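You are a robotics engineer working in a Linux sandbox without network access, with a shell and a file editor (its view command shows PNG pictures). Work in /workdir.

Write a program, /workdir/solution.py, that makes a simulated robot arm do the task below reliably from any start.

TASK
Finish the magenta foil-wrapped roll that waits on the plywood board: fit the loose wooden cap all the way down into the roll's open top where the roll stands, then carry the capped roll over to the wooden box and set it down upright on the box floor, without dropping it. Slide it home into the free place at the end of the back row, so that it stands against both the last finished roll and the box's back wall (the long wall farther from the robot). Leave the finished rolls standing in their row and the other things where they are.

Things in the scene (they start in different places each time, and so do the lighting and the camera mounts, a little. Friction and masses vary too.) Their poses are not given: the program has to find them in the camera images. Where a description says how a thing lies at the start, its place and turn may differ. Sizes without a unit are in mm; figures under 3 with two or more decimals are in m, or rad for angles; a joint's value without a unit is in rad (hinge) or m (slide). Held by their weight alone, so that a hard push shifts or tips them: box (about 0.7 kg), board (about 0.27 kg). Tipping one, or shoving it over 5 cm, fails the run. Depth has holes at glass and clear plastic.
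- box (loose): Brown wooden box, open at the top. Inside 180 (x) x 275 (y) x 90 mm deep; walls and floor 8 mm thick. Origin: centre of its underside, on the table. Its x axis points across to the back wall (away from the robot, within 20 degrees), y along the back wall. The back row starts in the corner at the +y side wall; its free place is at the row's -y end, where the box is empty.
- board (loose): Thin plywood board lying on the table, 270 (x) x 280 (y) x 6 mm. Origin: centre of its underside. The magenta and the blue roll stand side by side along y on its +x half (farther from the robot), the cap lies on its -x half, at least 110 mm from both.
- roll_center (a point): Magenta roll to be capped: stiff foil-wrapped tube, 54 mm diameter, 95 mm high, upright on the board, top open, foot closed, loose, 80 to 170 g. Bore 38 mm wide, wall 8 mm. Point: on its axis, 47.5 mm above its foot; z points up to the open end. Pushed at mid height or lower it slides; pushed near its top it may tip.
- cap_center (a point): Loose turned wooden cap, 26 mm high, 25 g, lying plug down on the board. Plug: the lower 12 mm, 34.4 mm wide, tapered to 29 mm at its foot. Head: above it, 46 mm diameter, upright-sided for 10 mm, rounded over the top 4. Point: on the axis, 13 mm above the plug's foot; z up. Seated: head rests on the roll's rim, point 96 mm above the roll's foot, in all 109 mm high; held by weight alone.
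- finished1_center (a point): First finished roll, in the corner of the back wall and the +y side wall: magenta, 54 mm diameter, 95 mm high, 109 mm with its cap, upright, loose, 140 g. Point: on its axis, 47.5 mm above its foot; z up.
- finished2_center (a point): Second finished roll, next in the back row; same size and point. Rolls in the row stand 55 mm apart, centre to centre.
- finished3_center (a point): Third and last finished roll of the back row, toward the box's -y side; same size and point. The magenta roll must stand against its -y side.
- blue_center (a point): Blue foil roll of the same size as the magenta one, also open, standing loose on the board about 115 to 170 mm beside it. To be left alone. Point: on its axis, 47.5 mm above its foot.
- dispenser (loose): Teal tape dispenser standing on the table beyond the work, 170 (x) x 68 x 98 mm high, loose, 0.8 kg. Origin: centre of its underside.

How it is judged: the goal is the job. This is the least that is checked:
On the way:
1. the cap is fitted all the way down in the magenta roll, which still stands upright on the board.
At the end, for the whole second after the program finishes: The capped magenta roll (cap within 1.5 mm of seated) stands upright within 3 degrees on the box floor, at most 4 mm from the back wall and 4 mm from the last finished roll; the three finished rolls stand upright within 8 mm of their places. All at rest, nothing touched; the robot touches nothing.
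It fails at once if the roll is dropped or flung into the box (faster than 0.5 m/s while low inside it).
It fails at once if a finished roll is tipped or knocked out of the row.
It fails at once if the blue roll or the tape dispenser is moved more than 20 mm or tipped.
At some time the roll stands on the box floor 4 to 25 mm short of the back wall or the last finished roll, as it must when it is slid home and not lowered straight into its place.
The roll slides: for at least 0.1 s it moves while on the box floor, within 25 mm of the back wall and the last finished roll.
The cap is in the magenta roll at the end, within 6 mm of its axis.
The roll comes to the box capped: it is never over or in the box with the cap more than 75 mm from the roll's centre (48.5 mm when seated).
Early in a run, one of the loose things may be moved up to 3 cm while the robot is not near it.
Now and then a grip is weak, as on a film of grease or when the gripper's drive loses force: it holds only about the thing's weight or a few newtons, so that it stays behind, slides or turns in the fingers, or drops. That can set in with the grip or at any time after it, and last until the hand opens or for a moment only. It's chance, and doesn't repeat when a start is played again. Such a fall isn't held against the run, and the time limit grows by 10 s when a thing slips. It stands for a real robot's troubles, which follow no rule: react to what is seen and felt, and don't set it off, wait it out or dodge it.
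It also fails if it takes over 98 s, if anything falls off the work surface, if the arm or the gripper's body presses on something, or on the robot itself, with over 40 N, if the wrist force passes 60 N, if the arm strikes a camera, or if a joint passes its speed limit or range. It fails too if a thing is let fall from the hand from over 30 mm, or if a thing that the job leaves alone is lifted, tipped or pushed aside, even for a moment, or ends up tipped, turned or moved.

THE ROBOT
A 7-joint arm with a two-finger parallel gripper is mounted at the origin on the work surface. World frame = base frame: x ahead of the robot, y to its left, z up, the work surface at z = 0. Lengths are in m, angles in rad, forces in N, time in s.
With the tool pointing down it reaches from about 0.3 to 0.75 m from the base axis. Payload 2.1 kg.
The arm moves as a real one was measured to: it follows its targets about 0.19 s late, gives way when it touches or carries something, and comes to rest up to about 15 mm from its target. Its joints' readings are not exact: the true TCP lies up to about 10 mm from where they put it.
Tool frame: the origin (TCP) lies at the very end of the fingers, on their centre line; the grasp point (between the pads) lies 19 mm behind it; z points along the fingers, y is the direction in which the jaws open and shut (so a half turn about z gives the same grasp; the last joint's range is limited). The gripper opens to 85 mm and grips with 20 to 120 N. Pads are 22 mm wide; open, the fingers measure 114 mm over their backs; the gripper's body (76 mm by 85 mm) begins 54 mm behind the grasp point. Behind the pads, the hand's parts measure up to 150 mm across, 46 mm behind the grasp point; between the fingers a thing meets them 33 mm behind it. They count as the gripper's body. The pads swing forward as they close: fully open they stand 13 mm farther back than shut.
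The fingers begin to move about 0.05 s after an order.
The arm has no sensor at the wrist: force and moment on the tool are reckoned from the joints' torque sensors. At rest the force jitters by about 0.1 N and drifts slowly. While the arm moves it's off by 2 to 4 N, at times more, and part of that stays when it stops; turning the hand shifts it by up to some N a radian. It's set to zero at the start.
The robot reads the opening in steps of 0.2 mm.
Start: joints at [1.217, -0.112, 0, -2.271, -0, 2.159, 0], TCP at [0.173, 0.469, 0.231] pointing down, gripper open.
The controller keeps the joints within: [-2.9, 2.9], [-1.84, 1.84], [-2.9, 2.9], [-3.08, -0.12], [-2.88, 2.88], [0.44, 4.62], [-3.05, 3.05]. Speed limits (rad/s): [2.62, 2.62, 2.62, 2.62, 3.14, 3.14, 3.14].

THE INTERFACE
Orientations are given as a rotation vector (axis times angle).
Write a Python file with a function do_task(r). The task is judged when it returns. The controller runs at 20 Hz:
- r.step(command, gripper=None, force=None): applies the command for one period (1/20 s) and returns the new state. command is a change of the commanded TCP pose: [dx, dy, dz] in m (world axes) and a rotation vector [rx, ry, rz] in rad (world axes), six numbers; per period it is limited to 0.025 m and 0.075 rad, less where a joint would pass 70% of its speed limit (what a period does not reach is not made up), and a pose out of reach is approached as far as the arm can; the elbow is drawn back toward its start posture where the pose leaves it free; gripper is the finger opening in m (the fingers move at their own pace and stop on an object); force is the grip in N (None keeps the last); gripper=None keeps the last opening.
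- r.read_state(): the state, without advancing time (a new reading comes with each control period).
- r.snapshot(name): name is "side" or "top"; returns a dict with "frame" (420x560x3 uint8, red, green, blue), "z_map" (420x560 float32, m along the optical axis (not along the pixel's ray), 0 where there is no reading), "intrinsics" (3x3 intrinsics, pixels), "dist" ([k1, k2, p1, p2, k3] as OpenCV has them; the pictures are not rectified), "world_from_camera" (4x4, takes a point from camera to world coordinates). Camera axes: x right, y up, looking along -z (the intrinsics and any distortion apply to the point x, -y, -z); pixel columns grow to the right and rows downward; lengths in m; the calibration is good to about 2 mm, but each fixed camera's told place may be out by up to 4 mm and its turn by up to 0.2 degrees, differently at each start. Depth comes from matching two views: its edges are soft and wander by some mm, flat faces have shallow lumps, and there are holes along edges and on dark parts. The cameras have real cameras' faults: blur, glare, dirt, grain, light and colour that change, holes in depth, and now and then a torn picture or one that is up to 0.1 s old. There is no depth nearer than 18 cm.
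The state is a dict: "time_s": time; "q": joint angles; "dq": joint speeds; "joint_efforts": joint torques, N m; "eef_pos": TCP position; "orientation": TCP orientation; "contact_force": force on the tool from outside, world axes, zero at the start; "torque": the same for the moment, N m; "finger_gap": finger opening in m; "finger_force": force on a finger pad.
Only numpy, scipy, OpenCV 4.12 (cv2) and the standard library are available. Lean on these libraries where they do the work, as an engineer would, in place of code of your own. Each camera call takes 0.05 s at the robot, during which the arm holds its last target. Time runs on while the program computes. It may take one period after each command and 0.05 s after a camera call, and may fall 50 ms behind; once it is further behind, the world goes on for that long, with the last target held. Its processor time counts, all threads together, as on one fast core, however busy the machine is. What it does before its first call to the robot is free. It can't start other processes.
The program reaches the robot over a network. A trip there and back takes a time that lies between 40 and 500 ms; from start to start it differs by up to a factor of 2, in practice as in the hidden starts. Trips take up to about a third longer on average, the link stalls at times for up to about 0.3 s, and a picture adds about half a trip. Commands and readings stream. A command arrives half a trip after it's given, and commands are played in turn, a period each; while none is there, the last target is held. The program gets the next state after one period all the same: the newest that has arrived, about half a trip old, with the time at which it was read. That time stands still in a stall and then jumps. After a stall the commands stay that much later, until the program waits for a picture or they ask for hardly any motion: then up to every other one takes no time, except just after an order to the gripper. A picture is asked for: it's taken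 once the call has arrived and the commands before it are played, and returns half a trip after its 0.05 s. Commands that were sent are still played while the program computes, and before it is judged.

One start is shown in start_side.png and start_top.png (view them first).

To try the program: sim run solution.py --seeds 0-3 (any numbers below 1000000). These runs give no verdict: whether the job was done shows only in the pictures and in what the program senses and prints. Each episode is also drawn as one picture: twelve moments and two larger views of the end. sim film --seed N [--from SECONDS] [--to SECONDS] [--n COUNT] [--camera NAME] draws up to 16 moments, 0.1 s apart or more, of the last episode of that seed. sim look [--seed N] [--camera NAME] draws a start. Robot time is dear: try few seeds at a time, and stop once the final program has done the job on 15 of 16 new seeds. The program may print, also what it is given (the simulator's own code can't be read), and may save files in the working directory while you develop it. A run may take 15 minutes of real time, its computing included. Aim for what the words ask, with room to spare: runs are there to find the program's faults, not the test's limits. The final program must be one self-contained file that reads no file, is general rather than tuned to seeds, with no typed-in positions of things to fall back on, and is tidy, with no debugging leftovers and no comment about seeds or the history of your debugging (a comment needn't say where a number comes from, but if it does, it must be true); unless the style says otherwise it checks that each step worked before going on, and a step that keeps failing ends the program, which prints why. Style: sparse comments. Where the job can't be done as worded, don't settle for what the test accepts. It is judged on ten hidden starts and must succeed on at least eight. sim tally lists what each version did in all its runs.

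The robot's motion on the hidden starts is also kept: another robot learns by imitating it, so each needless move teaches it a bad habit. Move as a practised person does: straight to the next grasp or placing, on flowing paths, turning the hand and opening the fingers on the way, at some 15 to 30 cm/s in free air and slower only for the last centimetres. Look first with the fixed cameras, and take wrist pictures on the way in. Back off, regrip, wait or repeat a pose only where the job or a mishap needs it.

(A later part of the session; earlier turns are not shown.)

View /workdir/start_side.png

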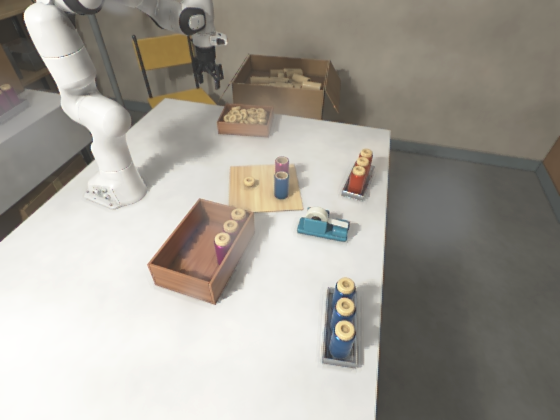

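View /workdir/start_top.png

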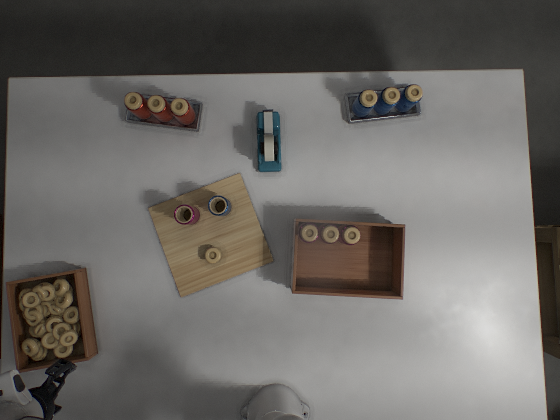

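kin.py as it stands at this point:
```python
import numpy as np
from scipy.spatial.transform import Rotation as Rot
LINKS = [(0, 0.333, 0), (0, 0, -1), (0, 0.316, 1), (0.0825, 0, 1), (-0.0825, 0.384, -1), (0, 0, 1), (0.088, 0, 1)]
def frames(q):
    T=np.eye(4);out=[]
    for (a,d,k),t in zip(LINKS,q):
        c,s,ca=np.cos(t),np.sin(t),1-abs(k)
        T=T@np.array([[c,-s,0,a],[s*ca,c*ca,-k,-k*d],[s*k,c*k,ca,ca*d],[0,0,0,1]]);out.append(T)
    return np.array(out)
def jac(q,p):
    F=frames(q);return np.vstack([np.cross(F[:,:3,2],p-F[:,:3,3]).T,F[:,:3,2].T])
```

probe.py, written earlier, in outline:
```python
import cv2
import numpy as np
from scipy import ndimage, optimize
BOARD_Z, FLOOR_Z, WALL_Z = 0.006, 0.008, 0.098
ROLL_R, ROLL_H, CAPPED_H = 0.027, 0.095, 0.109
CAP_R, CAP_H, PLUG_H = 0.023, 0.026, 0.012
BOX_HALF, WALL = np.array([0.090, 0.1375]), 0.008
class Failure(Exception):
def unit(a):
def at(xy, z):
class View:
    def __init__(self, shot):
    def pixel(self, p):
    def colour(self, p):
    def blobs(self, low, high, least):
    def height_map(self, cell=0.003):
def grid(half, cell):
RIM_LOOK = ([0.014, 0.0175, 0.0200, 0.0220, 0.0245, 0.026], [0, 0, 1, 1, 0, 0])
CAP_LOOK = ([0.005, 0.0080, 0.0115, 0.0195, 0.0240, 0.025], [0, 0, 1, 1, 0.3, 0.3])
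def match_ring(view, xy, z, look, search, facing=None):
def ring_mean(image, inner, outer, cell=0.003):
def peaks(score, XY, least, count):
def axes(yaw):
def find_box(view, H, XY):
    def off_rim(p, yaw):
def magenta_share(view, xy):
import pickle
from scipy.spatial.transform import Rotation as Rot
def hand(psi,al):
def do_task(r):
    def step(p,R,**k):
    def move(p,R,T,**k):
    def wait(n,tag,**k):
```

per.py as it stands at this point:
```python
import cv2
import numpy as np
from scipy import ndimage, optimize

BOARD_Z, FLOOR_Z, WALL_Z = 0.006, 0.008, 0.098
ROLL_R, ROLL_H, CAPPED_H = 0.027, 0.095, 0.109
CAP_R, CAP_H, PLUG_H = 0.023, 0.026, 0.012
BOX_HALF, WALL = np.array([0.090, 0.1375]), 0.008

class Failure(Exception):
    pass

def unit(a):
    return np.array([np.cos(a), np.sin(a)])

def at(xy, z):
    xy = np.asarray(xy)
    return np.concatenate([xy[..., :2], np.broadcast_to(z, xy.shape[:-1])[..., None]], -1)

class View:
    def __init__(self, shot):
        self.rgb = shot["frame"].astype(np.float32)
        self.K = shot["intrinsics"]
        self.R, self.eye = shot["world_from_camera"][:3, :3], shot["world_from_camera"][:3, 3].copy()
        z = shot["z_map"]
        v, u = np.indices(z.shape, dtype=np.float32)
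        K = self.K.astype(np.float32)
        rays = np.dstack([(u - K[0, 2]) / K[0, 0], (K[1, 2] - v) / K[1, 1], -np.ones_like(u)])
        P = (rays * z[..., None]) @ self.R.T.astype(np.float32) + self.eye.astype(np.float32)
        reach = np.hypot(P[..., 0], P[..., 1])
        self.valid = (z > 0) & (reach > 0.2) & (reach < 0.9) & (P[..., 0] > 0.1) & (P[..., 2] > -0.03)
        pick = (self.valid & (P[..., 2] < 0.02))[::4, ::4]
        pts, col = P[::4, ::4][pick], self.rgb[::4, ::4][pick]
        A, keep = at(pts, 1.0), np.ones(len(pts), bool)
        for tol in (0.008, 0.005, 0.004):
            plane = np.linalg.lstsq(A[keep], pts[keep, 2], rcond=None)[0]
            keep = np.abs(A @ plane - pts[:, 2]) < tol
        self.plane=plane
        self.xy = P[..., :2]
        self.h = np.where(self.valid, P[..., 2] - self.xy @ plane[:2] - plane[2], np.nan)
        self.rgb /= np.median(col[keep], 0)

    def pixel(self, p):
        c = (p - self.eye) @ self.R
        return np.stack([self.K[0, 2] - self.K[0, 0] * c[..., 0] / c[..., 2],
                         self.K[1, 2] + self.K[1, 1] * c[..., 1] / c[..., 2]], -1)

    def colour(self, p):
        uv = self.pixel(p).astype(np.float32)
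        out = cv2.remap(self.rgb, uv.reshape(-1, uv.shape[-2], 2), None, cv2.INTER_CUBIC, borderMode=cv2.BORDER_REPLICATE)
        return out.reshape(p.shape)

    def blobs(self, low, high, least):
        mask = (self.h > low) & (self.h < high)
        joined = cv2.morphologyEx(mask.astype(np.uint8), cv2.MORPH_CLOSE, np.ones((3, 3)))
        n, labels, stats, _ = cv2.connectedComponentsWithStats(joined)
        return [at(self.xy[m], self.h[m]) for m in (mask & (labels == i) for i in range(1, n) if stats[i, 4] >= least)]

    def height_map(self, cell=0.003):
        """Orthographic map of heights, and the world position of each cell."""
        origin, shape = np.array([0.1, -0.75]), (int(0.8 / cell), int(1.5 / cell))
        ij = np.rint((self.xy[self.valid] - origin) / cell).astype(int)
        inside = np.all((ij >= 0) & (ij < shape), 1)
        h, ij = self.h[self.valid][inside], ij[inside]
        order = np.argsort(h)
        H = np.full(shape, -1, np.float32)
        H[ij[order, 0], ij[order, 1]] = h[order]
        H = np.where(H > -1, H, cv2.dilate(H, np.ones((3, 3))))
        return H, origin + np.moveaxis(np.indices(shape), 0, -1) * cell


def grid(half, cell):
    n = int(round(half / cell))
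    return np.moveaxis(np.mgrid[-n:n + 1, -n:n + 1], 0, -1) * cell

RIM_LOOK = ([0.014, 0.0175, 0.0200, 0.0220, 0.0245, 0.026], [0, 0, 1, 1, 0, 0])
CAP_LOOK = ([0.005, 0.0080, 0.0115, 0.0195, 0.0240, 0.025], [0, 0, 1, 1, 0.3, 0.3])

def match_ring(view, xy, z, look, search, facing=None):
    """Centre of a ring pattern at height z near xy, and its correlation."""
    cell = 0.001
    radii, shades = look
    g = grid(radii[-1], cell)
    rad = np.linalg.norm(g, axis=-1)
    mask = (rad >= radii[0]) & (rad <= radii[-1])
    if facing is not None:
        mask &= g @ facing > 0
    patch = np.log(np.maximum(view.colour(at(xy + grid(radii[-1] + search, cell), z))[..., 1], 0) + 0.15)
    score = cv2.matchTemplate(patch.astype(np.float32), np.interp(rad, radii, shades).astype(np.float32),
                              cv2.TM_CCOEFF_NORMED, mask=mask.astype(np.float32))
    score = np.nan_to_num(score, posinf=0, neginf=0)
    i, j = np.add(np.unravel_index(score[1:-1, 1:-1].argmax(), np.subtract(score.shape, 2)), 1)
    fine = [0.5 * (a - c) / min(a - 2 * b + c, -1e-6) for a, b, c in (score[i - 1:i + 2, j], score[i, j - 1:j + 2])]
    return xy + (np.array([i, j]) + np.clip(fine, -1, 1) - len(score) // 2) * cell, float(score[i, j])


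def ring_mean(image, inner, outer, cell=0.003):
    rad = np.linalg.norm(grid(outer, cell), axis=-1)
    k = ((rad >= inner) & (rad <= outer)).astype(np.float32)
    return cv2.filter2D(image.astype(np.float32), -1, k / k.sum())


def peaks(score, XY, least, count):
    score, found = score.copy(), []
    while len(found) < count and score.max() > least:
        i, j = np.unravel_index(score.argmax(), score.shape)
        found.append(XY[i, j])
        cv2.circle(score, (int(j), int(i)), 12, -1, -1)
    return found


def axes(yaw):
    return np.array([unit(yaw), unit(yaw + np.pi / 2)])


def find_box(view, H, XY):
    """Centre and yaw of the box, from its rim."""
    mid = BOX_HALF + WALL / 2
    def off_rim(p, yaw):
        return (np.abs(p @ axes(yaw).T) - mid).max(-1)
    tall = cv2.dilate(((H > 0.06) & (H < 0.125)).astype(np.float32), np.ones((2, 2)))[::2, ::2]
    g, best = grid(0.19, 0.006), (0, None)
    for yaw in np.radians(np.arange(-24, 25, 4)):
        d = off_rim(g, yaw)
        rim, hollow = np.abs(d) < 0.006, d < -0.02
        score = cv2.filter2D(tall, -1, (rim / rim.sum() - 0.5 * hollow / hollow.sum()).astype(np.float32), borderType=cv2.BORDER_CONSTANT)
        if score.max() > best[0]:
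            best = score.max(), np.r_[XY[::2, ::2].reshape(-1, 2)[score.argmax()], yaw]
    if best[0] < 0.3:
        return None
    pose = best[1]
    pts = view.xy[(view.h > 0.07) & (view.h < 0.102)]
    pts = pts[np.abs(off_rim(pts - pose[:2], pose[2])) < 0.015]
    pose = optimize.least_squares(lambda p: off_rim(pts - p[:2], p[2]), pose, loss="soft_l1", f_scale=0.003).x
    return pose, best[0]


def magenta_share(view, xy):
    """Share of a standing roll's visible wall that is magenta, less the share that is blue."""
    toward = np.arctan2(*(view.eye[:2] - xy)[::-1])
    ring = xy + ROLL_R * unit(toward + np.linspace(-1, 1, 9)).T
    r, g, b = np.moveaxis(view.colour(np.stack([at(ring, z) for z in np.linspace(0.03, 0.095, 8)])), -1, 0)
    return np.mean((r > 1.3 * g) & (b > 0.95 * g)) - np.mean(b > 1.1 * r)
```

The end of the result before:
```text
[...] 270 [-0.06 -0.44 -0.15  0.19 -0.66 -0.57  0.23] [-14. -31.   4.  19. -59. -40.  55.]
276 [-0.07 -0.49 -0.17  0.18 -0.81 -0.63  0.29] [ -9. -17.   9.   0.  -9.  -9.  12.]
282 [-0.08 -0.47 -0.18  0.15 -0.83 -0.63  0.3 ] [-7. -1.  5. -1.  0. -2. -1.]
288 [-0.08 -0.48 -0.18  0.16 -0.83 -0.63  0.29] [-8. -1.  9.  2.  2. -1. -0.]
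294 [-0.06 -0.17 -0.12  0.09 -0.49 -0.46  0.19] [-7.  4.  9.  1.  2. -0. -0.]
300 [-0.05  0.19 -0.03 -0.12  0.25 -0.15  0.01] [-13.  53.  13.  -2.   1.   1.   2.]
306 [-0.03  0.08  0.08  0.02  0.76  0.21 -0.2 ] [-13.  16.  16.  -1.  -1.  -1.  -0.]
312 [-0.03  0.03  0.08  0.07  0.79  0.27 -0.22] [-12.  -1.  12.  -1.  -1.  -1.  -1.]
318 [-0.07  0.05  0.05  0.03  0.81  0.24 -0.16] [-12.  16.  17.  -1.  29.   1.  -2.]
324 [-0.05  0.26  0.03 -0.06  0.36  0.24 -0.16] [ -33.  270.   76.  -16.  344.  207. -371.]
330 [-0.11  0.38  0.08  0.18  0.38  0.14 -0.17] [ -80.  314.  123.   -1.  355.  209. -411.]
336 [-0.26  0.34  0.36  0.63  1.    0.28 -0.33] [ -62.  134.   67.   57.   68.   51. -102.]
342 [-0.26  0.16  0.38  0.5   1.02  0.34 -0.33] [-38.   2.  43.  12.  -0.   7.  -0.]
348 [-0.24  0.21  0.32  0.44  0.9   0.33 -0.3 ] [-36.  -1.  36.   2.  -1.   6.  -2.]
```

```bash
cd /workdir; cat > v7.py <<'E'
from kin import *
from probe import hand
np.set_printoptions(precision=2,suppress=True,linewidth=220)
def ik(p,R):
    q=np.array([np.arctan2(p[1],p[0]),.2,0,-2.2,0,2.4,0])
    for i in range(80):
        T=frames(q)[-1];x=T[:3,3]+.2804*T[:3,2]
        e=np.r_[p-x,(R*Rot.from_matrix(T[:3,:3]).inv()).as_rotvec()]
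        J=jac(q,x);J[:,2]=0;d=J.T@np.linalg.solve(J@J.T+1e-4*np.eye(6),e);q+=d*min(1,.15/abs(d).max())
    return q
eye=np.array([.49,0,1.21])
hs=np.arange(-120,121,15);print(" "*22,hs)
for p in ([.42,.1,.04],[.5,.2,.04],[.54,.4,.04],[.58,.12,.04],[.55,.1,.13],[.66,.1,.13],[.65,.22,.13],[.68,.34,.13],[.5,.2,.2],[.62,.2,.2],[.62,.05,.2],[.5,.05,.2]):
    p=np.array(p);c=[];q5=[];q6=[]
    for h in hs:
        q=ik(p,hand(np.radians(h),np.radians(32)));F=frames(q);u=(eye-p)/np.linalg.norm(eye-p)
        w=F[5,:3,3];pts=[(w,.06),(w+.07*F[5,:3,2],.05),(w-.07*F[5,:3,2],.05),(F[6,:3,3],.05),((w+F[3,:3,3])/2,.08)]
        c.append(int(1e3*min(np.linalg.norm(np.cross(a-p,u))-r for a,r in pts)));q5.append(q[4]);q6.append(q[5])
    print(p,np.array(c));print("      q5",np.array(q5));print("      q6",np.array(q6))
E
python3 v7.py
```

```text
                       [-120 -105  -90  -75  -60  -45  -30  -15    0   15   30   45   60   75   90  105  120]
[0.42 0.1  0.04] [ 20  24  29  32  34  33  31  29  38 108   8   7   4  -3 -15 -24 -25]
      q5 [-0.37 -0.51 -0.66 -0.84 -1.06 -1.33 -1.65 -2.04 -2.54 -0.05  2.42  1.95  1.58  1.27  1.01  0.8   0.63]
      q6 [2.07 2.16 2.26 2.37 2.49 2.62 2.74 2.86 2.97 3.78 2.95 2.84 2.71 2.59 2.47 2.35 2.24]
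[0.5  0.2  0.04] [ 51  52  52  50  46  39  30  19   8  12  -1  14   7  -7 -26 -43 -26]
      q5 [-0.29 -0.41 -0.53 -0.68 -0.85 -1.05 -1.3  -1.59 -1.95 -2.52  2.44  1.91  1.56  1.27  1.03  0.83  0.67]
      q6 [1.86 1.96 2.08 2.22 2.36 2.51 2.66 2.81 2.96 3.11 3.1  2.95 2.8  2.65 2.5  2.35 2.2 ]
[0.54 0.4  0.04] [ 59  80  96  92  84  73  57  38  17  -2  -6  47  27  14   6 -18 -21]
      q5 [-0.18 -0.28 -0.38 -0.49 -0.6  -0.73 -0.88 -1.04 -1.22 -1.39 -1.49  1.49  1.37  1.2   1.02  0.86  0.71]
      q6 [1.32 1.41 1.65 1.84 2.03 2.23 2.42 2.6  2.79 2.97 3.15 3.13 2.95 2.77 2.58 2.39 2.2 ]
[0.58 0.12 0.04] [ 43  39  34  28  22  15   8   1 -10  -1  18  10  -2 -15 -22 -17  -2]
      q5 [-0.36 -0.47 -0.6  -0.75 -0.92 -1.12 -1.36 -1.64 -2.    2.36  1.82  1.51  1.25  1.03  0.84  0.68  0.54]
      q6 [1.82 1.95 2.1  2.26 2.43 2.59 2.76 2.92 3.09 3.19 3.01 2.85 2.68 2.52 2.35 2.19 2.03]
[0.55 0.1  0.13] [ 36  33  31  30  30  32  37  47  66  81  74  50  27   5 -10 -16  -7]
      q5 [-0.36 -0.46 -0.57 -0.69 -0.82 -0.96 -1.11 -1.26 -1.35  1.31  1.3   1.17  1.02  0.87  0.74  0.62  0.5 ]
      q6 [1.75 1.87 2.02 2.18 2.35 2.53 2.72 2.92 3.12 3.19 3.   2.8  2.6  2.41 2.24 2.08 1.93]
[0.66 0.1  0.13] [ 51  44  35  26  20  20  30  52  62  55  53  40  13  -6 -13  -3  13]
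      q5 [-0.37 -0.46 -0.56 -0.65 -0.76 -0.86 -0.95 -0.98 -0.77  0.67  0.97  0.96  0.88  0.77  0.67  0.57  0.47]
      q6 [1.5  1.7  1.89 2.09 2.29 2.49 2.69 2.9  3.08 3.11 2.92 2.72 2.52 2.32 2.12 1.92 1.73]
[0.65 0.22 0.13] [ 66  70  64  55  45  34  28  31  53  57  45  37  35   2 -27 -31  -6]
      q5 [-0.31 -0.4  -0.49 -0.58 -0.68 -0.77 -0.87 -0.93 -0.89 -0.4   0.77  0.93  0.9   0.82  0.72  0.63  0.53]
      q6 [1.23 1.5  1.72 1.93 2.13 2.34 2.54 2.75 2.95 3.12 3.04 2.85 2.64 2.44 2.23 2.03 1.82]
[0.68 0.34 0.13] [ 25  50  71  85  71  55  39  28  35  57  35  17   9  15 -18 -45 -14]
      q5 [-0.26 -0.35 -0.44 -0.51 -0.58 -0.66 -0.73 -0.77 -0.74 -0.51  0.19  0.66  0.77  0.76  0.7   0.63  0.55]
      q6 [1.22 1.3  1.4  1.49 1.87 2.12 2.35 2.57 2.77 2.95 3.   2.87 2.68 2.47 2.25 2.01 1.75]
[0.5 0.2 0.2] [ 55  59  60  61  60  59  60  67  87  91  79  67  57  42   9 -22 -42]
      q5 [-0.27 -0.37 -0.47 -0.56 -0.66 -0.75 -0.83 -0.88 -0.84 -0.45  0.52  0.85  0.88  0.83  0.74  0.65  0.56]
      q6 [1.56 1.67 1.8  1.94 2.1  2.28 2.47 2.68 2.89 3.06 3.05 2.87 2.66 2.45 2.26 2.09 1.93]
[0.62 0.2  0.2 ] [ 70  67  62  56  48  42  42  53  76  62  50  42  40  14 -17 -32 -12]
      q5 [-0.31 -0.4  -0.49 -0.57 -0.65 -0.72 -0.78 -0.78 -0.66 -0.16  0.53  0.76  0.79  0.75  0.68  0.6   0.52]
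      q6 [1.3  1.5  1.69 1.88 2.08 2.28 2.48 2.69 2.88 3.01 2.95 2.77 2.56 2.36 2.15 1.95 1.76]
[0.62 0.05 0.2 ] [36 29 23 22 26 38 60 73 67 64 65 53 26  8  0  3 15]
      q5 [-0.39 -0.48 -0.57 -0.65 -0.73 -0.8  -0.82 -0.73 -0.27  0.52  0.79  0.82  0.78  0.7   0.62  0.53  0.44]
      q6 [1.55 1.72 1.89 2.08 2.27 2.48 2.68 2.88 3.03 2.98 2.81 2.6  2.4  2.2  2.01 1.83 1.65]
[0.5  0.05 0.2 ] [17 19 25 33 45 61 82 99 96 93 90 78 51 28  8 -4 -7]
      q5 [-0.38 -0.47 -0.57 -0.67 -0.77 -0.85 -0.89 -0.83 -0.38  0.56  0.87  0.89  0.83  0.74  0.65  0.55  0.45]
      q6 [1.72 1.84 1.97 2.13 2.3  2.49 2.69 2.91 3.07 3.04 2.86 2.64 2.44 2.25 2.09 1.94 1.81]
```

```bash
cd /workdir; cat > solution.py <<'E'
"""Cap the magenta roll, carry it into the box and slide it home at the end of the back row."""
from collections import deque

import cv2
import numpy as np
from scipy import ndimage, optimize
from scipy.spatial import cKDTree
from scipy.spatial.transform import Rotation

DT = 0.05
BOARD_Z, FLOOR_Z = 0.006, 0.008
ROLL_R, ROLL_H, CAPPED_H, PITCH = 0.027, 0.095, 0.109, 0.055
CAP_R, CAP_H, PLUG_H = 0.023, 0.026, 0.012
BOX_HALF, WALL = np.array([0.090, 0.1375]), 0.008
PAD_HALF = 0.011

# The hand leans back so that the top camera sees past it, and so that it pushes with its tips.
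CAP_TILT, ROLL_TILT = np.radians(30), np.radians(17)
PUSH_TURN, PUSH_RUN = np.radians(10), 0.046
OPEN_GAP, RELEASE_GAP, FORK_GAP = 0.072, 0.067, 0.022
UP = np.array([0, 0, 1.0, 0, 0])

# Modified DH table (a, d, sin alpha), and each joint's dead band from friction.
LINKS = [(0, 0.333, 0), (0, 0, -1), (0, 0.316, 1), (0.0825, 0, 1), (-0.0825, 0.384, -1), (0, 0, 1), (0.088, 0, 1)]
DEAD_BAND = np.array([0.003, 0.014, 0.003, 0.015, 0.017, 0.014, 0.018])

# Brightness against radius, seen from above.
RIM_LOOK = ([0.014, 0.0175, 0.0200, 0.0220, 0.0245, 0.026], [0, 0, 1, 1, 0, 0])
CAP_LOOK = ([0.005, 0.0080, 0.0115, 0.0195, 0.0240, 0.025], [0, 0, 1, 1, 0.3, 0.3])
CELL = 0.003


class Mishap(Exception):
    pass


def unit(angle):
    return np.array([np.cos(angle), np.sin(angle)])


def axes(yaw):
    return np.array([unit(yaw), unit(yaw + np.pi / 2)])


def at(xy, z):
    return np.concatenate([xy[..., :2], np.broadcast_to(z, xy.shape[:-1])[..., None]], -1)


def grid(half, cell):
    n = int(round(half / cell))
    return np.moveaxis(np.mgrid[-n:n + 1, -n:n + 1], 0, -1) * cell


# A pose is [x, y, z, heading, tilt]: the fingers point down and, by the tilt, along the heading.

def hand_axes(pose):
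    z = np.r_[unit(pose[3]) * np.sin(pose[4]), -np.cos(pose[4])]
    x = np.r_[unit(pose[3]) * np.cos(pose[4]), np.sin(pose[4])]
    return np.c_[x, np.r_[unit(pose[3] - np.pi / 2), 0], z]


def ahead(pose):
    return np.r_[unit(pose[3]), 0, 0, 0]


def swing(gap):
    """How far the fingertips stand behind the TCP."""
    return 0.057 - np.sqrt(0.057 ** 2 - (gap / 2 - 0.0055) ** 2)


def grasp_pose(point, heading, tilt, width):
    pose = np.r_[point, heading, tilt]
    pose[:3] += hand_axes(pose)[:, 2] * (0.011 + swing(width))
    return pose


def finger_parts(gap):
    """Convex pieces of the fingers as corner points in the tool frame; the two tips come first."""
    outlines = [(PAD_HALF, [(0, 0), (0.007, 0), (0.0145, 0.036), (0, 0.036)]),
                (0.0135, [(0.001, 0.038), (0.015, 0.036), (0.032, 0.046), (0.032, 0.058), (0.001, 0.052)])]
    return [np.array([(x, side * (gap / 2 + y), -back - swing(gap)) for x in (-half, half) for y, back in outline])
            for half, outline in outlines for side in (-1, 1)]


def jacobian(q, tcp):
    T, frames = np.eye(4), []
    for (a, d, sa), c, s in zip(LINKS, np.cos(q), np.sin(q)):
        ca = 1 - abs(sa)
        T = T @ [[c, -s, 0, a], [s * ca, c * ca, -sa, -sa * d], [s * sa, c * sa, ca, ca * d], [0, 0, 0, 1]]
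        frames.append(T[:3, 2:])
    z, origin = np.moveaxis(frames, -1, 0)
    return np.vstack([np.cross(z, tcp - origin).T, z.T])


def twist(to, start):
    return np.r_[to[0] - start[0], Rotation.from_matrix(to[1] @ start[1].T).as_rotvec()]


def frame(pose):
    return pose[:3], hand_axes(pose)


class Arm:
    """Follows poses given in the top camera's world, making up for joint friction and sag."""

    def __init__(self, robot):
        self.robot = robot
        self.state = robot.read_state()
        self.sent = self.reading()
        position, R = self.sent
        self.target = np.r_[position, np.arctan2(R[1, 0], R[0, 0]), 0]
        self.expected = self.target.copy()
        self.in_transit = deque([self.target] * 4, 4)
        self.trim = np.zeros(6)
        self.slack = np.zeros(7)
        self.error = np.zeros(6)
        self.speed = 0.0
        self.offset = np.zeros(5)  # where the camera sees the hand, less where the joints put it

    def reading(self):
        return np.array(self.state["eef_pos"]), Rotation.from_rotvec(self.state["orientation"]).as_matrix()

    @property
    def pose(self):
        return self.target + self.offset

    @property
    def gap(self):
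        return self.state["finger_gap"]

    @property
    def force(self):
        return np.array(self.state["contact_force"])

    def to_world(self, points):
        position, R = self.reading()
        return points @ R.T + position + self.offset[:3]

    def to_tool(self, point):
        position, R = self.reading()
        return (point - position - self.offset[:3]) @ R

    def look(self, camera="top"):
        shot = self.robot.snapshot(camera)
        self.state = self.robot.read_state()
        return View(shot)

    def tick(self, target, gap=None, grip=None, correct=True):
        J = jacobian(self.state["q"], self.state["eef_pos"])
        stride = 0.24 * (self.in_transit[0] - self.expected)
        self.expected += stride
        self.in_transit.append(target)
        self.error = twist(frame(self.expected), self.reading())
        self.speed = np.linalg.norm(J[:3] @ self.state["dq"])

        # The link's delay is uncertain, so error along the path counts only when nearly at rest.
        pace = max(self.speed, np.linalg.norm(stride * [1, 1, 1, 0.2, 0.2]) / DT)
        way = np.r_[stride[:3], 0, 0, 0] / (np.linalg.norm(stride[:3]) + 1e-9)
        error = self.error - way * (way @ self.error) * (1 - np.exp(-(pace / 0.025) ** 2))
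        nudge = 0.07 * correct * np.exp(-(pace / 0.12) ** 2) * np.clip(error, -0.02, 0.02)
        limit = np.repeat([0.03, 0.15], 3)
        self.trim = np.clip(self.trim + nudge, -limit, limit)
        turn = np.linalg.pinv(J, 0.01) @ (twist(frame(target), frame(self.target)) + nudge)
        self.slack = np.clip(self.slack + np.clip(turn / (0.3 * DEAD_BAND), -0.4, 0.4), -1, 1)

        extra = self.trim + J @ (DEAD_BAND * self.slack)
        wanted = target[:3] + extra[:3], Rotation.from_rotvec(extra[3:]).as_matrix() @ hand_axes(target)
        command = twist(wanted, self.sent)
        command /= max(1, np.linalg.norm(command[:3]) / 0.024, np.linalg.norm(command[3:]) / 0.072)
        self.sent = self.sent[0] + command[:3], Rotation.from_rotvec(command[3:]).as_matrix() @ self.sent[1]
        self.target = target
        self.state = self.robot.step(command, gripper=gap, force=grip)

    def move(self, *legs, gap=None, until=None):
        """One blended path through (pose, speed) legs. True if `until` cut it short."""
        poses = np.array([self.target] + [pose - self.offset for pose, _ in legs])
        spans = [max(np.linalg.norm(d[:3]) / speed, np.linalg.norm(d[3:]) / 1.15, 1e-3)
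                 for d, (_, speed) in zip(np.diff(poses, axis=0), legs)]
        knots = np.r_[0, np.cumsum(spans)]
        times = np.arange(-2 * DT, knots[-1] + 4 * DT, DT)
        path = np.column_stack([np.interp(times, knots, column) for column in poses.T])
        window = np.hanning(9)
        for target in ndimage.convolve1d(path, window / window.sum(), axis=0, mode="nearest"):
            self.tick(target, gap)
            gap = None
            if until and until():
                return True
        return False

    def settle(self, tolerance, patience=1.5, until=None):
        for _ in range(int(patience / DT)):
            self.tick(self.target)
            if until and until():
                return True
            if np.linalg.norm(self.target[:3] - self.reading()[0]) < tolerance and self.speed < 0.012:
                break
        return False

    def feel(self, goal, speed, threshold):
        """Go straight toward the goal and stop there or on contact. True on contact."""
        way = (goal - self.pose)[:3]
        way /= np.linalg.norm(way)
        before = self.force

        def touching():
            return (before - self.force) @ way > threshold

        touched = self.move((goal, speed), until=touching) or self.settle(0.0012, 0.7, touching)
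        if touched:
            beyond = max(0, (self.target[:3] - self.reading()[0]) @ way)
            self.tick(self.target - np.r_[way * beyond, 0, 0], correct=False)
        return touched

    def jaws(self, gap, grip=None):
        """Order an opening and wait until the fingers have reached it or stopped."""
        first = last = self.gap
        since = self.state["time_s"]
        self.tick(self.target, gap, grip, correct=False)
        for _ in range(40):
            self.tick(self.target, correct=False)
            if abs(self.gap - last) > 0.0005:
                last, since = self.gap, self.state["time_s"]
            if abs(self.gap - gap) < 0.003 or (last != first and self.state["time_s"] - since > 0.14):
                break


class View:
    """One snapshot, with heights measured from the table and colours relative to the table's."""

    def __init__(self, shot):
        self.K = shot["intrinsics"]
        self.R, self.eye = shot["world_from_camera"][:3, :3], shot["world_from_camera"][:3, 3]
        z = shot["z_map"]
        v, u = np.indices(z.shape, dtype=np.float32)
        lift = np.c_[self.R @ np.diag([1, -1, -1]) @ np.linalg.inv(self.K), self.eye]
        cloud = cv2.transform(cv2.merge([u * z, v * z, z]), lift)
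        x, y, height = cv2.split(cloud)
        reach = cv2.magnitude(x, y)
        self.valid = (z > 0) & (reach > 0.2) & (reach < 0.9) & (x > 0.1) & (height > -0.03)
        low = (self.valid & (height < 0.02))[::5, ::5]
        points, flat = cloud[::5, ::5][low], np.ones(low.sum(), bool)
        if len(points) < 100:
            raise Mishap("the camera does not see the table")
        for tolerance in (0.008, 0.005, 0.004):
            plane = np.linalg.lstsq(at(points[flat], 1.0), points[flat, 2], rcond=None)[0].astype(np.float32)
            flat = np.abs(at(points, 1.0) @ plane - points[:, 2]) < tolerance
        self.xy = cloud[..., :2]
        self.h = np.where(self.valid, height - plane[0] * x - plane[1] * y - plane[2], np.nan)
        self.rgb = shot["frame"] / np.median(shot["frame"][::5, ::5][low][flat], 0).astype(np.float32)

    def colour(self, points):
        c = ((points - self.eye) @ self.R * [1, -1, -1]) @ self.K.T
        pixels = (c[..., :2] / c[..., 2:]).astype(np.float32)
        return np.maximum(cv2.remap(self.rgb, pixels, None, cv2.INTER_CUBIC, borderMode=cv2.BORDER_REPLICATE), 0)

    def between(self, low, high):
        chosen = (self.h > low) & (self.h < high)
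        return at(self.xy[chosen], self.h[chosen])

    def height(self, xy, radius):
        points = self.between(0.014, 0.25)
        near = points[np.linalg.norm(points[:, :2] - xy, axis=1) < radius, 2]
        return float(np.median(near)) if len(near) > 15 else 0.0

    def height_map(self):
        origin, shape = np.array([0.1, -0.75]), (int(0.8 / CELL), int(1.5 / CELL))
        ij = np.clip(np.rint((self.xy[self.valid] - origin) / CELL).astype(int), 0, np.subtract(shape, 1))
        h = self.h[self.valid]
        order = np.argsort(h)
        H = np.full(shape, -1, np.float32)
        H[ij[order, 0], ij[order, 1]] = h[order]
        return np.where(H > -1, H, cv2.dilate(H, np.ones((3, 3)))), origin + np.moveaxis(np.indices(shape), 0, -1) * CELL

    def match(self, xy, z, template, mask, search):
        """Best place near xy, on the plane at height z, for a template in 1 mm cells; and its correlation."""
        half = (len(template) // 2) * 0.001 + search
        patch = np.log(self.colour(at(xy + grid(half, 0.001), z))[..., 1] + 0.15)
        score = cv2.matchTemplate(patch, template.astype(np.float32), cv2.TM_CCOEFF_NORMED, mask=mask.astype(np.float32))
        score = np.nan_to_num(score, posinf=0, neginf=0)
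        inner = score[1:-1, 1:-1]
        i, j = np.add(np.unravel_index(inner.argmax(), inner.shape), 1)
        fine = [0.5 * (a - c) / min(a - 2 * b + c, -1e-6) for a, b, c in (score[i - 1:i + 2, j], score[i, j - 1:j + 2])]
        return xy + (np.array([i, j]) + np.clip(fine, -1, 1) - len(score) // 2) * 0.001, float(score[i, j])

    def ring(self, xy, z, look, search, facing=None):
        """Match a round thing; with `facing`, only the part that the hand leaves in sight."""
        radii, shades = look
        cells = grid(radii[-1], 0.001)
        radius = np.linalg.norm(cells, axis=-1)
        mask = (radius >= radii[0]) & (radius <= radii[-1])
        if facing is not None:
            mask &= cells @ unit(facing) > -0.005
        return self.match(xy, z, np.interp(radius, radii, shades), mask, search)


def ring_mean(image, inner, outer):
    radius = np.linalg.norm(grid(outer, CELL), axis=-1)
    kernel = ((radius >= inner) & (radius <= outer)).astype(np.float32)
    return cv2.filter2D(image.astype(np.float32), -1, kernel / kernel.sum())


def peaks(score, XY, least):
    found = []
    while len(found) < 10 and score.max() > least:
        i, j = np.unravel_index(score.argmax(), score.shape)
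        found.append(XY[i, j])
        cv2.circle(score, (int(j), int(i)), 12, -1, -1)
    return found


def magenta_share(view, xy):
    """Share of a standing roll's visible wall that is magenta, less the share that is blue."""
    toward = np.arctan2(*(view.eye[:2] - xy)[::-1])
    arc = xy + 0.95 * ROLL_R * unit(toward + np.linspace(-1, 1, 9)).T
    r, g, b = cv2.split(view.colour(np.stack([at(arc, z) for z in np.linspace(0.05, 0.095, 8)])))
    return np.mean((r > 1.3 * g) & (b > 0.88 * g)) - np.mean(b > 1.05 * r)


def find_open_roll(top, side):
    H, XY = top.height_map()
    tall = (H > 0.055) & (H < 0.125)
    spots = peaks(ring_mean(tall, 0.016, 0.026) - ring_mean(tall, 0.036, 0.045), XY, 0.4)
    rims = [xy for xy, fit in (top.ring(p, BOARD_Z + ROLL_H, RIM_LOOK, 0.012) for p in spots) if fit > 0.5]
    shares = [magenta_share(top, xy) + magenta_share(side, xy) for xy in rims]
    if not rims or max(shares) < 0.2:
        raise Mishap("no open magenta roll is seen standing")
    return rims[np.argmax(shares)]


def find_cap(top):
    """The foot of the loose cap, which lies plug down on the board or the table."""
    H, XY = top.height_map()
    score = ring_mean((H > 0.017) & (H < 0.05), 0, 0.018) - ring_mean(H > 0.017, 0.030, 0.042)
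    fits = [top.ring(p, BOARD_Z + CAP_H, CAP_LOOK, 0.012) for p in peaks(score, XY, 0.35)]
    xy, fit = max(fits, key=lambda f: f[1], default=(None, 0))
    if fit < 0.5:
        raise Mishap("no loose cap is seen lying plug down")
    r, _, b = np.median(top.colour(at(xy + 0.032 * unit(np.linspace(0, 2 * np.pi, 24)).T[None], 0.0))[0], 0)
    return at(xy, BOARD_Z if r > 1.15 * b else 0.0)


class Box:
    """The box's pose, the finished rolls and the free place beside them."""

    def __init__(self, top):
        def off_rim(points, yaw):
            return (np.abs(points @ axes(yaw).T) - BOX_HALF - WALL / 2).max(-1)

        H, XY = top.height_map()
        tall = cv2.dilate(((H > 0.06) & (H < 0.125)).astype(np.float32), np.ones((2, 2)))[::2, ::2]
        best, guess = 0.4, None
        for yaw in np.radians(np.arange(-28, 29, 4)):
            off = off_rim(grid(0.19, 2 * CELL), yaw)
            rim, hollow = np.abs(off) < 0.006, off < -0.02
            kernel = (rim / rim.sum() - 0.5 * hollow / hollow.sum()).astype(np.float32)
            score = cv2.filter2D(tall, -1, kernel, borderType=cv2.BORDER_CONSTANT)
            if score.max() > best:
                best, guess = score.max(), np.r_[XY[::2, ::2].reshape(-1, 2)[score.argmax()], yaw]
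        if guess is None:
            raise Mishap("the box is not seen")
        points = top.between(0.07, 0.102)[:, :2]
        points = points[np.abs(off_rim(points - guess[:2], guess[2])) < 0.015]
        pose = optimize.least_squares(lambda p: off_rim(points - p[:2], p[2]), guess, loss="soft_l1", f_scale=0.003).x
        self.centre, self.yaw, self.axes = pose[:2], pose[2], axes(pose[2])

        places = self.centre + (BOX_HALF - ROLL_R - np.outer(range(3), [0, PITCH])) @ self.axes
        fits = [top.ring(p, FLOOR_Z + CAPPED_H, CAP_LOOK, 0.012) for p in places]
        if fits[2][1] < 0.5:
            raise Mishap("the last finished roll is not seen")
        self.last = fits[2][0]
        if fits[0][1] > 0.6:
            along = fits[0][0] - self.last
            self.yaw = (self.yaw + np.arctan2(-along[0], along[1])) / 2
            self.axes = axes(self.yaw)

    @property
    def home(self):
        return self.last - 2 * ROLL_R * self.axes[1]

    def holds(self, xy):
        return np.all(np.abs(self.axes @ (xy - self.centre)) < BOX_HALF)


def find_fingertips(top, arm):
    """How far the open fingertips are seen from where they are thought to be, and the correlation."""
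    tcp = arm.to_world(np.zeros(3))
    layers = []
    for part in finger_parts(arm.gap):
        rays = arm.to_world(part) - top.eye
        flat = (top.eye + rays * (tcp[2] - top.eye[2]) / rays[:, 2:] - tcp)[:, 1::-1]
        outline = cv2.convexHull(np.rint((flat / 0.001 + 75) * 16).astype(np.int32))
        layers.append(cv2.fillConvexPoly(np.zeros((151, 151), np.uint8), outline, 1, shift=4))
    template = cv2.GaussianBlur(1 - np.max(layers, 0).astype(np.float32), (0, 0), 1.5)
    mask = cv2.dilate(layers[0] | layers[1], cv2.getStructuringElement(cv2.MORPH_ELLIPSE, (13, 13)))
    mask[grid(0.075, 0.001) @ unit(arm.pose[3]) < -0.022] = 0
    xy, fit = top.match(tcp[:2], tcp[2], template, mask, 0.018)
    return xy - tcp[:2], fit


def choose_heading(top, point, tilt, width, liked):
    """The heading nearest the liked one at which the open hand keeps clear of the neighbours."""
    points = top.between(0.045, 0.125)
    distance = np.linalg.norm(points[:, :2] - point[:2], axis=1)
    points = points[(distance > 0.04) & (distance < 0.2)][::2]
    if not len(points):
        return liked
    neighbours = cKDTree(np.vstack([at(points, z) for z in np.arange(0.02, 0.105, 0.012)]))
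    body = [(0.038 * np.cos(a), 0.043 * np.sin(a), -back) for a in np.arange(16) * np.pi / 8 for back in (0.073, 0.09, 0.11)]
    links = [(x, y, -back) for x in (-0.014, 0.014) for y in (-0.067, 0.067) for back in (0.08, 0.1)]
    hand = np.vstack(finger_parts(OPEN_GAP) + [body, links])

    def cost(heading):
        pose = grasp_pose(point, heading, tilt, width)
        clearance = neighbours.query(hand @ hand_axes(pose).T + pose[:3], distance_upper_bound=0.02)[0].min()
        return abs(heading - liked) + 150 * max(0, 0.02 - clearance)

    return min((h for h in liked + np.radians(np.arange(-180, 181, 10)) if abs(h) < 2.05), key=cost)


def inward(xy):
    """A heading toward the table's middle, where the wrist hides least from the top camera."""
    return -np.copysign(np.radians(65), xy[1])


class Job:
    def __init__(self, robot):
        self.arm = Arm(robot)

    def survey(self):
        self.side = self.arm.look("side")
        self.top = self.arm.look()
        self.roll = at(find_open_roll(self.top, self.side), BOARD_Z)
        self.cap = find_cap(self.top)
        self.box = Box(self.top)

    def travel(self, goal, height, gap=None):
        """Swing round the base at a safe height and come down on the goal."""
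        start, over = self.arm.pose, goal.copy()
        over[2] = max(height, goal[2])
        start[2] = max(height, start[2])
        middle = (start + over) / 2
        middle[:2] *= (np.linalg.norm(start[:2]) + np.linalg.norm(over[:2])) / 2 / np.linalg.norm(middle[:2])
        bend = 2 * middle - (start + over) / 2
        arc = [((1 - t) ** 2 * start + 2 * t * (1 - t) * bend + t ** 2 * over, 0.28) for t in np.linspace(0, 1, 9)]
        self.arm.move(*arc, (goal, 0.18), gap=gap)

    def pick_cap(self):
        arm = self.arm
        grip_point = np.array([0, 0, 0.024])
        heading = choose_heading(self.top, self.cap + grip_point, CAP_TILT, 2 * CAP_R, inward(self.cap))
        grasp = grasp_pose(self.cap + grip_point, heading, CAP_TILT, 2 * CAP_R)
        self.travel(grasp + 0.10 * UP - 0.035 * ahead(grasp), 0.16, OPEN_GAP)
        arm.settle(0.008)

        self.top = arm.look()
        shift, fit = find_fingertips(self.top, arm)
        if fit > 0.55:
            arm.offset[:2] += shift
        self.cap[:2], fit = self.top.ring(self.cap[:2], self.cap[2] + CAP_H, CAP_LOOK, 0.04)
        grasp = grasp_pose(self.cap + grip_point, heading, CAP_TILT, 2 * CAP_R)
        arm.move((grasp + 0.04 * UP - 0.004 * ahead(grasp), 0.16), (grasp + 0.015 * UP, 0.1), (grasp, 0.04))
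        arm.settle(0.0015)
        arm.jaws(0.03, 40)
        if abs(arm.gap - 2 * CAP_R) > 0.003:
            raise Mishap("the fingers missed the cap")
        self.held = arm.to_tool(self.cap)

    def fit_cap(self):
        arm = self.arm
        rim = self.roll + [0, 0, ROLL_H]
        pose = np.r_[0, 0, 0, inward(rim), CAP_TILT]

        def holding_at(foot):
            return np.r_[foot - hand_axes(pose) @ self.held, pose[3:]]

        hover = holding_at(rim + [0, 0, 0.02]) - 0.052 * ahead(pose)
        lifted = arm.pose
        lifted[2] = hover[2] + 0.005
        arm.move((lifted, 0.18), (hover, 0.2))
        arm.settle(0.005)
        self.top = arm.look()
        crown = arm.to_world(self.held) + [0, 0, CAP_H]
        xy, fit = self.top.ring(crown[:2], crown[2], CAP_LOOK, 0.014, pose[3])
        arm.offset[:2] += xy - crown[:2]
        rim[:2], fit = self.top.ring(rim[:2], rim[2], RIM_LOOK, 0.04)
        self.roll[:2] = rim[:2]
        arm.move((holding_at(rim + [0, 0, 0.014]) - 0.004 * ahead(pose), 0.1), (holding_at(rim + [0, 0, 0.005]), 0.03))
        arm.settle(0.0012)
        arm.feel(holding_at(rim - [0, 0, PLUG_H + 0.001]), 0.025, 3.0)
        arm.jaws(OPEN_GAP)

    def carry_roll(self):
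        arm = self.arm
        self.top = arm.look()
        xy, fit = self.top.ring(self.roll[:2], self.roll[2] + CAPPED_H, CAP_LOOK, 0.012, arm.pose[3])
        self.box = box = Box(self.top)
        grasp = grasp_pose(self.roll + [0, 0, ROLL_H - 0.015], arm.pose[3], ROLL_TILT, 2 * ROLL_R)
        arm.move((grasp, 0.04))
        arm.settle(0.002)
        arm.jaws(0.04, 70)
        if abs(arm.gap - 2 * ROLL_R) > 0.003:
            raise Mishap("the fingers missed the roll")
        self.held = arm.to_tool(self.roll)
        heading = box.yaw + PUSH_TURN
        foot = at(box.home - PUSH_RUN * unit(heading), FLOOR_Z)
        down = np.r_[foot, heading, ROLL_TILT]
        down[:3] -= hand_axes(down) @ self.held
        self.travel(down + 0.015 * UP, down[2] + 0.145)
        arm.settle(0.003)
        arm.feel(down - 0.003 * UP, 0.03, 4.0)
        self.roll = at(arm.to_world(self.held), FLOOR_Z)
        arm.jaws(RELEASE_GAP)

    def slide_home(self):
        arm, box = self.arm, self.box
        heading = box.yaw + PUSH_TURN

        def pushing(xy):
            pose = np.r_[xy - np.sqrt(ROLL_R ** 2 - FORK_GAP ** 2 / 4) * unit(heading), FLOOR_Z + 0.040, heading, ROLL_TILT]
            pose[:3] -= PAD_HALF * hand_axes(pose)[:, 0]
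            return pose

        behind = pushing(self.roll[:2] - 0.012 * unit(heading))
        behind[2] = arm.pose[2] + 0.005
        arm.move((behind, 0.1))
        arm.settle(0.006)
        arm.tick(arm.target, FORK_GAP)
        self.top = arm.look()
        xy, fit = self.top.ring(self.roll[:2], FLOOR_Z + CAPPED_H, CAP_LOOK, 0.02, heading)
        arm.offset[:2] += xy - self.roll[:2]
        self.roll[:2] = xy
        arm.jaws(FORK_GAP)
        arm.move((pushing(xy - 0.008 * unit(heading)), 0.07), (pushing(box.home - 0.012 * unit(heading)), 0.045))
        arm.feel(pushing(box.home + 0.004 * unit(heading)), 0.02, 3.0)
        clear = arm.pose - 0.02 * ahead(behind) + 0.01 * UP
        arm.move((clear, 0.08), (clear - 0.02 * ahead(behind) + 0.09 * UP, 0.2), (clear - 0.09 * ahead(behind) + 0.14 * UP, 0.2))
        arm.settle(0.02)
        self.top = arm.look()
        self.box = box = Box(self.top)
        xy, fit = self.top.ring(box.home, FLOOR_Z + CAPPED_H, CAP_LOOK, 0.02)
        print("gaps", box.axes @ (box.home - xy) * 1e3)


def do_task(r):
    job = Job(r)
    job.survey()
    job.pick_cap()
    job.fit_cap()
    job.carry_roll()
    job.slide_home()
E
cat > tail.py <<'E'


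import pickle as _pk, traceback as _tb, sys as _sys
np.set_printoptions(precision=1, suppress=True, linewidth=170)
_L = dict(log=[], shots=[], ev=[]); _A = []
def _say(*a):
    print(f"{_A[0].state['time_s']:.1f}s #{len(_L['log'])}", *a)
def _wrap(o, n, f):
    g = o[n] if isinstance(o, dict) else getattr(o, n)
    def w(*a, **k):
        out = g(*a, **k); f(out, *a, **k); return out
    o.__setitem__(n, w) if isinstance(o, dict) else setattr(o, n, w)
_wrap(Arm, "__init__", lambda o, s, r: _A.append(s))
_wrap(Arm, "tick", lambda o, s, *a, **k: _L["log"].append(dict(s.state, target=s.target.copy(), trim=s.trim.copy(), slack=s.slack.copy(), err=s.error.copy(), sent=s.sent[0], off=s.offset.copy())))
_wrap(View, "__init__", lambda o, s, shot: _L["shots"].append((shot, _A[0].state, _A[0].offset.copy(), _A[0].target.copy())))
_e = lambda s: (s.reading()[0] - s.target[:3]) * 1e3
_wrap(Arm, "settle", lambda o, s, t, *a, **k: t < .0021 and _say("settle", _e(s)))
_wrap(Arm, "feel", lambda o, s, g, *a, **k: _say("feel", o, "from goal", (s.to_world(np.zeros(3)) - g[:3]) * 1e3, "F", s.force))
_wrap(Arm, "jaws", lambda o, s, *a, **k: _say("jaws", round(s.gap * 1e3, 1), round(s.state["finger_force"]), "off", s.offset[:3] * 1e3))
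_wrap(View, "ring", lambda o, s, xy, z, look, *a, **k: _sys._getframe(2).f_code.co_name not in ("<listcomp>", "<genexpr>", "__init__", "find_cap") and _say("ring", _sys._getframe(2).f_code.co_name, "cap" if look is CAP_LOOK else "rim", o[0] * 1e3, "d", (o[0] - xy) * 1e3, round(o[1], 2)))
_wrap(Box, "__init__", lambda o, s, *a: _say("box", s.centre * 1e3, round(np.degrees(s.yaw), 1), "last", s.last * 1e3))
_wrap(globals(), "find_fingertips", lambda o, *a: _say("tips", o[0] * 1e3, round(o[1], 2)))
_wrap(globals(), "choose_heading", lambda o, *a: _say("heading", round(np.degrees(o))))
_do = do_task
def do_task(r):
    try: _do(r)
    except Exception: print(_tb.format_exc())
    n = "r%d" % (abs(_L["shots"][0][0]["world_from_camera"][0, 3]) * 1e6 % 1e4)
    _pk.dump(_L, open(f"/workdir/data/{n}.pkl", "wb")); print("saved", n)
E
cat > go.sh <<'E'
cat solution.py tail.py > dev.py; sim run dev.py --seeds $1
E
cat > fake.py <<'E'
from solution import *
from kin import frames
np.set_printoptions(precision=1,suppress=True)
def fk(q):
    T=frames(q)[-1];return T[:3,3]+.2804*T[:3,2],T[:3,:3]
class F:
    def __init__(s,seed):
        g=s.g=np.random.default_rng(seed);s.q=np.array([1.217,-.112,0,-2.271,0,2.159,0]);s.u=s.q.copy();s.f=s.q.copy();s.C=fk(s.q);s.dq=np.zeros(7);s.t=0
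        s.d=np.array([4,18,3.5,18,21,18,24])*1e-3*g.uniform(.7,1.3,7);s.b=g.normal(size=7)*.3*s.d;s.Q=deque([s.st()]*g.integers(2,5))
    def st(s):
        p,R=fk(s.q);return dict(time_s=s.t,q=s.q.copy(),dq=s.dq+s.g.normal(size=7)*.0015,eef_pos=p,orientation=Rotation.from_matrix(R).as_rotvec())
    def read_state(s): return s.Q[0]
    def step(s,c,**k):
        s.C=s.C[0]+c[:3],Rotation.from_rotvec(c[3:]).as_matrix()@s.C[1]
        for i in range(3): x=fk(s.u);s.u+=np.linalg.pinv(jacobian(s.u,x[0]))@twist(s.C,x)
        for i in range(5):
            s.f+=(s.u-s.f)*.01/.07;e=s.f-s.q+s.b;s.dq=(e-np.clip(e,-s.d,s.d))/.12;s.q+=s.dq*.01
        s.t+=.05;s.Q.append(s.st());return s.Q.popleft()
for seed in range(8):
    f=F(seed);a=Arm(f);p=np.array([.5,.25,.12,-1.1,.52]);o=[]
    def S(tol):
        t=f.t;a.settle(tol);o.append((f.t-t,np.linalg.norm(fk(f.q)[0]-a.target[:3])*1e3))
    a.move((p,.28));S(.008)
    g=p-.1*UP+.035*ahead(p);a.move((g+.04*UP,.16),(g+.015*UP,.1),(g,.04));S(.0015)
    h=g+.115*UP+[.12,0,0,0,0];a.move((g+.12*UP,.18),(h,.2));S(.005)
    h=h+.052*ahead(h);a.move((h-.006*UP-.004*ahead(h),.1),(h-.015*UP,.03));S(.0012)
    a.move((h-.03*UP,.025));S(.0012)
    m=0
    for i in range(60): a.tick(a.target);m=max(m,np.linalg.norm(a.error[:3]))
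    print(*np.array(o),round(m*1e3,1))
E
python3 fake.py
```

```text
[0.4 4. ] [0.3 0.6] [0.4 3.7] [1.5 1.8] [0.2 1.1] 1.0
[0.4 2.5] [0.8 1.3] [0.4 2.6] [1. 1.] [1.5 1.6] 1.8
[0.4 6.1] [0.6 1.6] [0.4 3.2] [1.5 1.5] [0.3 1. ] 0.9
[0.4 3.2] [1.  0.9] [0.4 0.9] [0.6 0.9] [0.4 0.7] 1.0
[0.6 6.8] [1.5 3.1] [0.4 1. ] [1.5 1.3] [0.6 0.8] 1.0
[0.5 3.9] [1.  2.6] [0.5 1.4] [0.3 0.4] [1.1 0.7] 1.1
[0.5 2.6] [1.1 1.9] [0.5 4.3] [0.3 1.1] [0.3 1.3] 1.6
[0.7 5.2] [1.5 3.8] [0.5 3.1] [1.5 1.3] [1. 1.] 1.2
```

```bash
cd /workdir; sh go.sh 2-3
```

```text
seed 2: ran (35.49 s, 0.27 s of it while the program computed)
  peaks (forces smoothed over 0.04 s; joint_speed as a share of its limit): {'wrist_N': 8.3, 'joint_speed': 0.66}
  printed:
    0.4s #0 box [550.9 190.9] -13.9 last [612.1 173.4]
    0.4s #0 heading 65
    5.2s #85 tips [1.8 6.1] 0.72
    5.2s #85 ring pick_cap cap [ 465.1 -130.3] d [-0.  -0.1] 0.83
    8.0s #142 settle [-4.2 -1.9 -4.9]
    8.5s #153 jaws 43.9 41 off [1.8 6.1 0. ]
    12.1s #218 ring fit_cap cap [ 564.5 -254.3] d [0.7 1.7] 0.37
    12.1s #218 ring fit_cap rim [ 586.8 -204. ] d [0.1 0.3] 0.47
    14.7s #270 settle [ 5.  -1.   2.9]
    15.4s #284 feel True from goal [-6.3  1.8 11.2] F [ 0.2 -1.   6.7]
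    15.8s #292 jaws 71.8 0 off [2.5 7.8 0. ]
    16.0s #292 ring carry_roll cap [ 586.1 -201.7] d [-0.7  2.3] 0.36
    16.0s #292 box [551.4 191.2] -13.8 last [612.  173.7]
    18.8s #347 settle [ 5.6 -1.9  6.9]
    19.4s #359 jaws 52.2 73 off [2.5 7.8 0. ]
    24.6s #462 feel True from goal [-12.   -0.7   6.3] F [-2.6 -1.8  3.3]
    25.0s #470 jaws 66.7 0 off [2.5 7.8 0. ]
    27.0s #504 ring slide_home cap [535.5 110.3] d [ -4.5 -13.4] 0.59
    27.2s #508 jaws 23.0 0 off [-2.  -5.6  0. ]
    31.3s #590 settle [-0.7 -0.3 -1.1]
    31.3s #590 feel False from goal [-0.7 -0.3 -1.1] F [-3.4 -1.3  0.9]
    34.0s #636 box [550.1 191.1] -14.0 last [613.3 175.4]
    34.0s #636 ring slide_home cap [600.  121.6] d [-0.2 -1.4] 0.62
    gaps [-0.1  1.4]
    saved r2727
seed 3: ran (34.98 s, 0.27 s of it while the program computed)
  peaks (forces smoothed over 0.04 s; joint_speed as a share of its limit): {'wrist_N': 10.59, 'joint_speed': 0.56}
  printed:
    0.5s #0 box [ 469.4 -189.9] 3.0 last [ 533.  -190.5]
    0.5s #0 heading -65
    5.1s #83 tips [-3.2 -4.1] 0.76
    5.1s #83 ring pick_cap cap [494.2 209.7] d [ 0.2 -0.2] 0.85
    8.0s #140 settle [ 1.6 -5.8 -3. ]
    8.6s #153 jaws 44.2 41 off [-3.2 -4.1  0. ]
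    11.1s #196 ring fit_cap cap [594.8 258.5] d [-6.6 -4.4] 0.71
    11.1s #196 ring fit_cap rim [625.  215.4] d [-0.  0.] 0.75
    13.8s #249 settle [7.3 4.7 7.5]
    14.5s #264 feel True from goal [-5.6 -3.1 11.1] F [-0.6 -1.3  6.2]
    15.2s #277 jaws 72.0 0 off [-9.8 -8.4  0. ]
    15.7s #277 ring carry_roll cap [622.8 212.2] d [-2.2 -3.2] 0.82
    15.7s #277 box [ 470.1 -189.9] 2.8 last [ 533.1 -190.5]
    18.4s #332 settle [4.8 2.5 6.4]
    19.1s #344 jaws 52.0 75 off [-9.8 -8.4  0. ]
    25.5s #472 settle [ 2.3 -2.1  6.1]
    25.5s #472 feel False from goal [ 2.3 -2.1  6.1] F [ 0.6 -1.4 -2.3]
    25.9s #480 jaws 66.9 0 off [-9.8 -8.4  0. ]
    27.9s #514 ring slide_home cap [ 508.4 -240.6] d [14.5 16.9] 0.79
    28.1s #518 jaws 23.0 0 off [4.7 8.5 0. ]
    30.9s #574 settle [-1.  -0.3  0.1]
    30.9s #574 feel False from goal [-1.  -0.3  0.1] F [-1.2 -2.1  0.9]
    33.5s #620 box [ 469.9 -189.8] 3.1 last [ 534.  -186.9]
    33.5s #620 ring slide_home cap [ 534.1 -240.5] d [-2.9  0.4] 0.81
    gaps [ 2.9 -0.5]
    saved r6665
seed 2 drawn, picture: /workdir/pics/film_10_2.png
seed 3 drawn, picture: /workdir/pics/film_10_3.png
2 run
```

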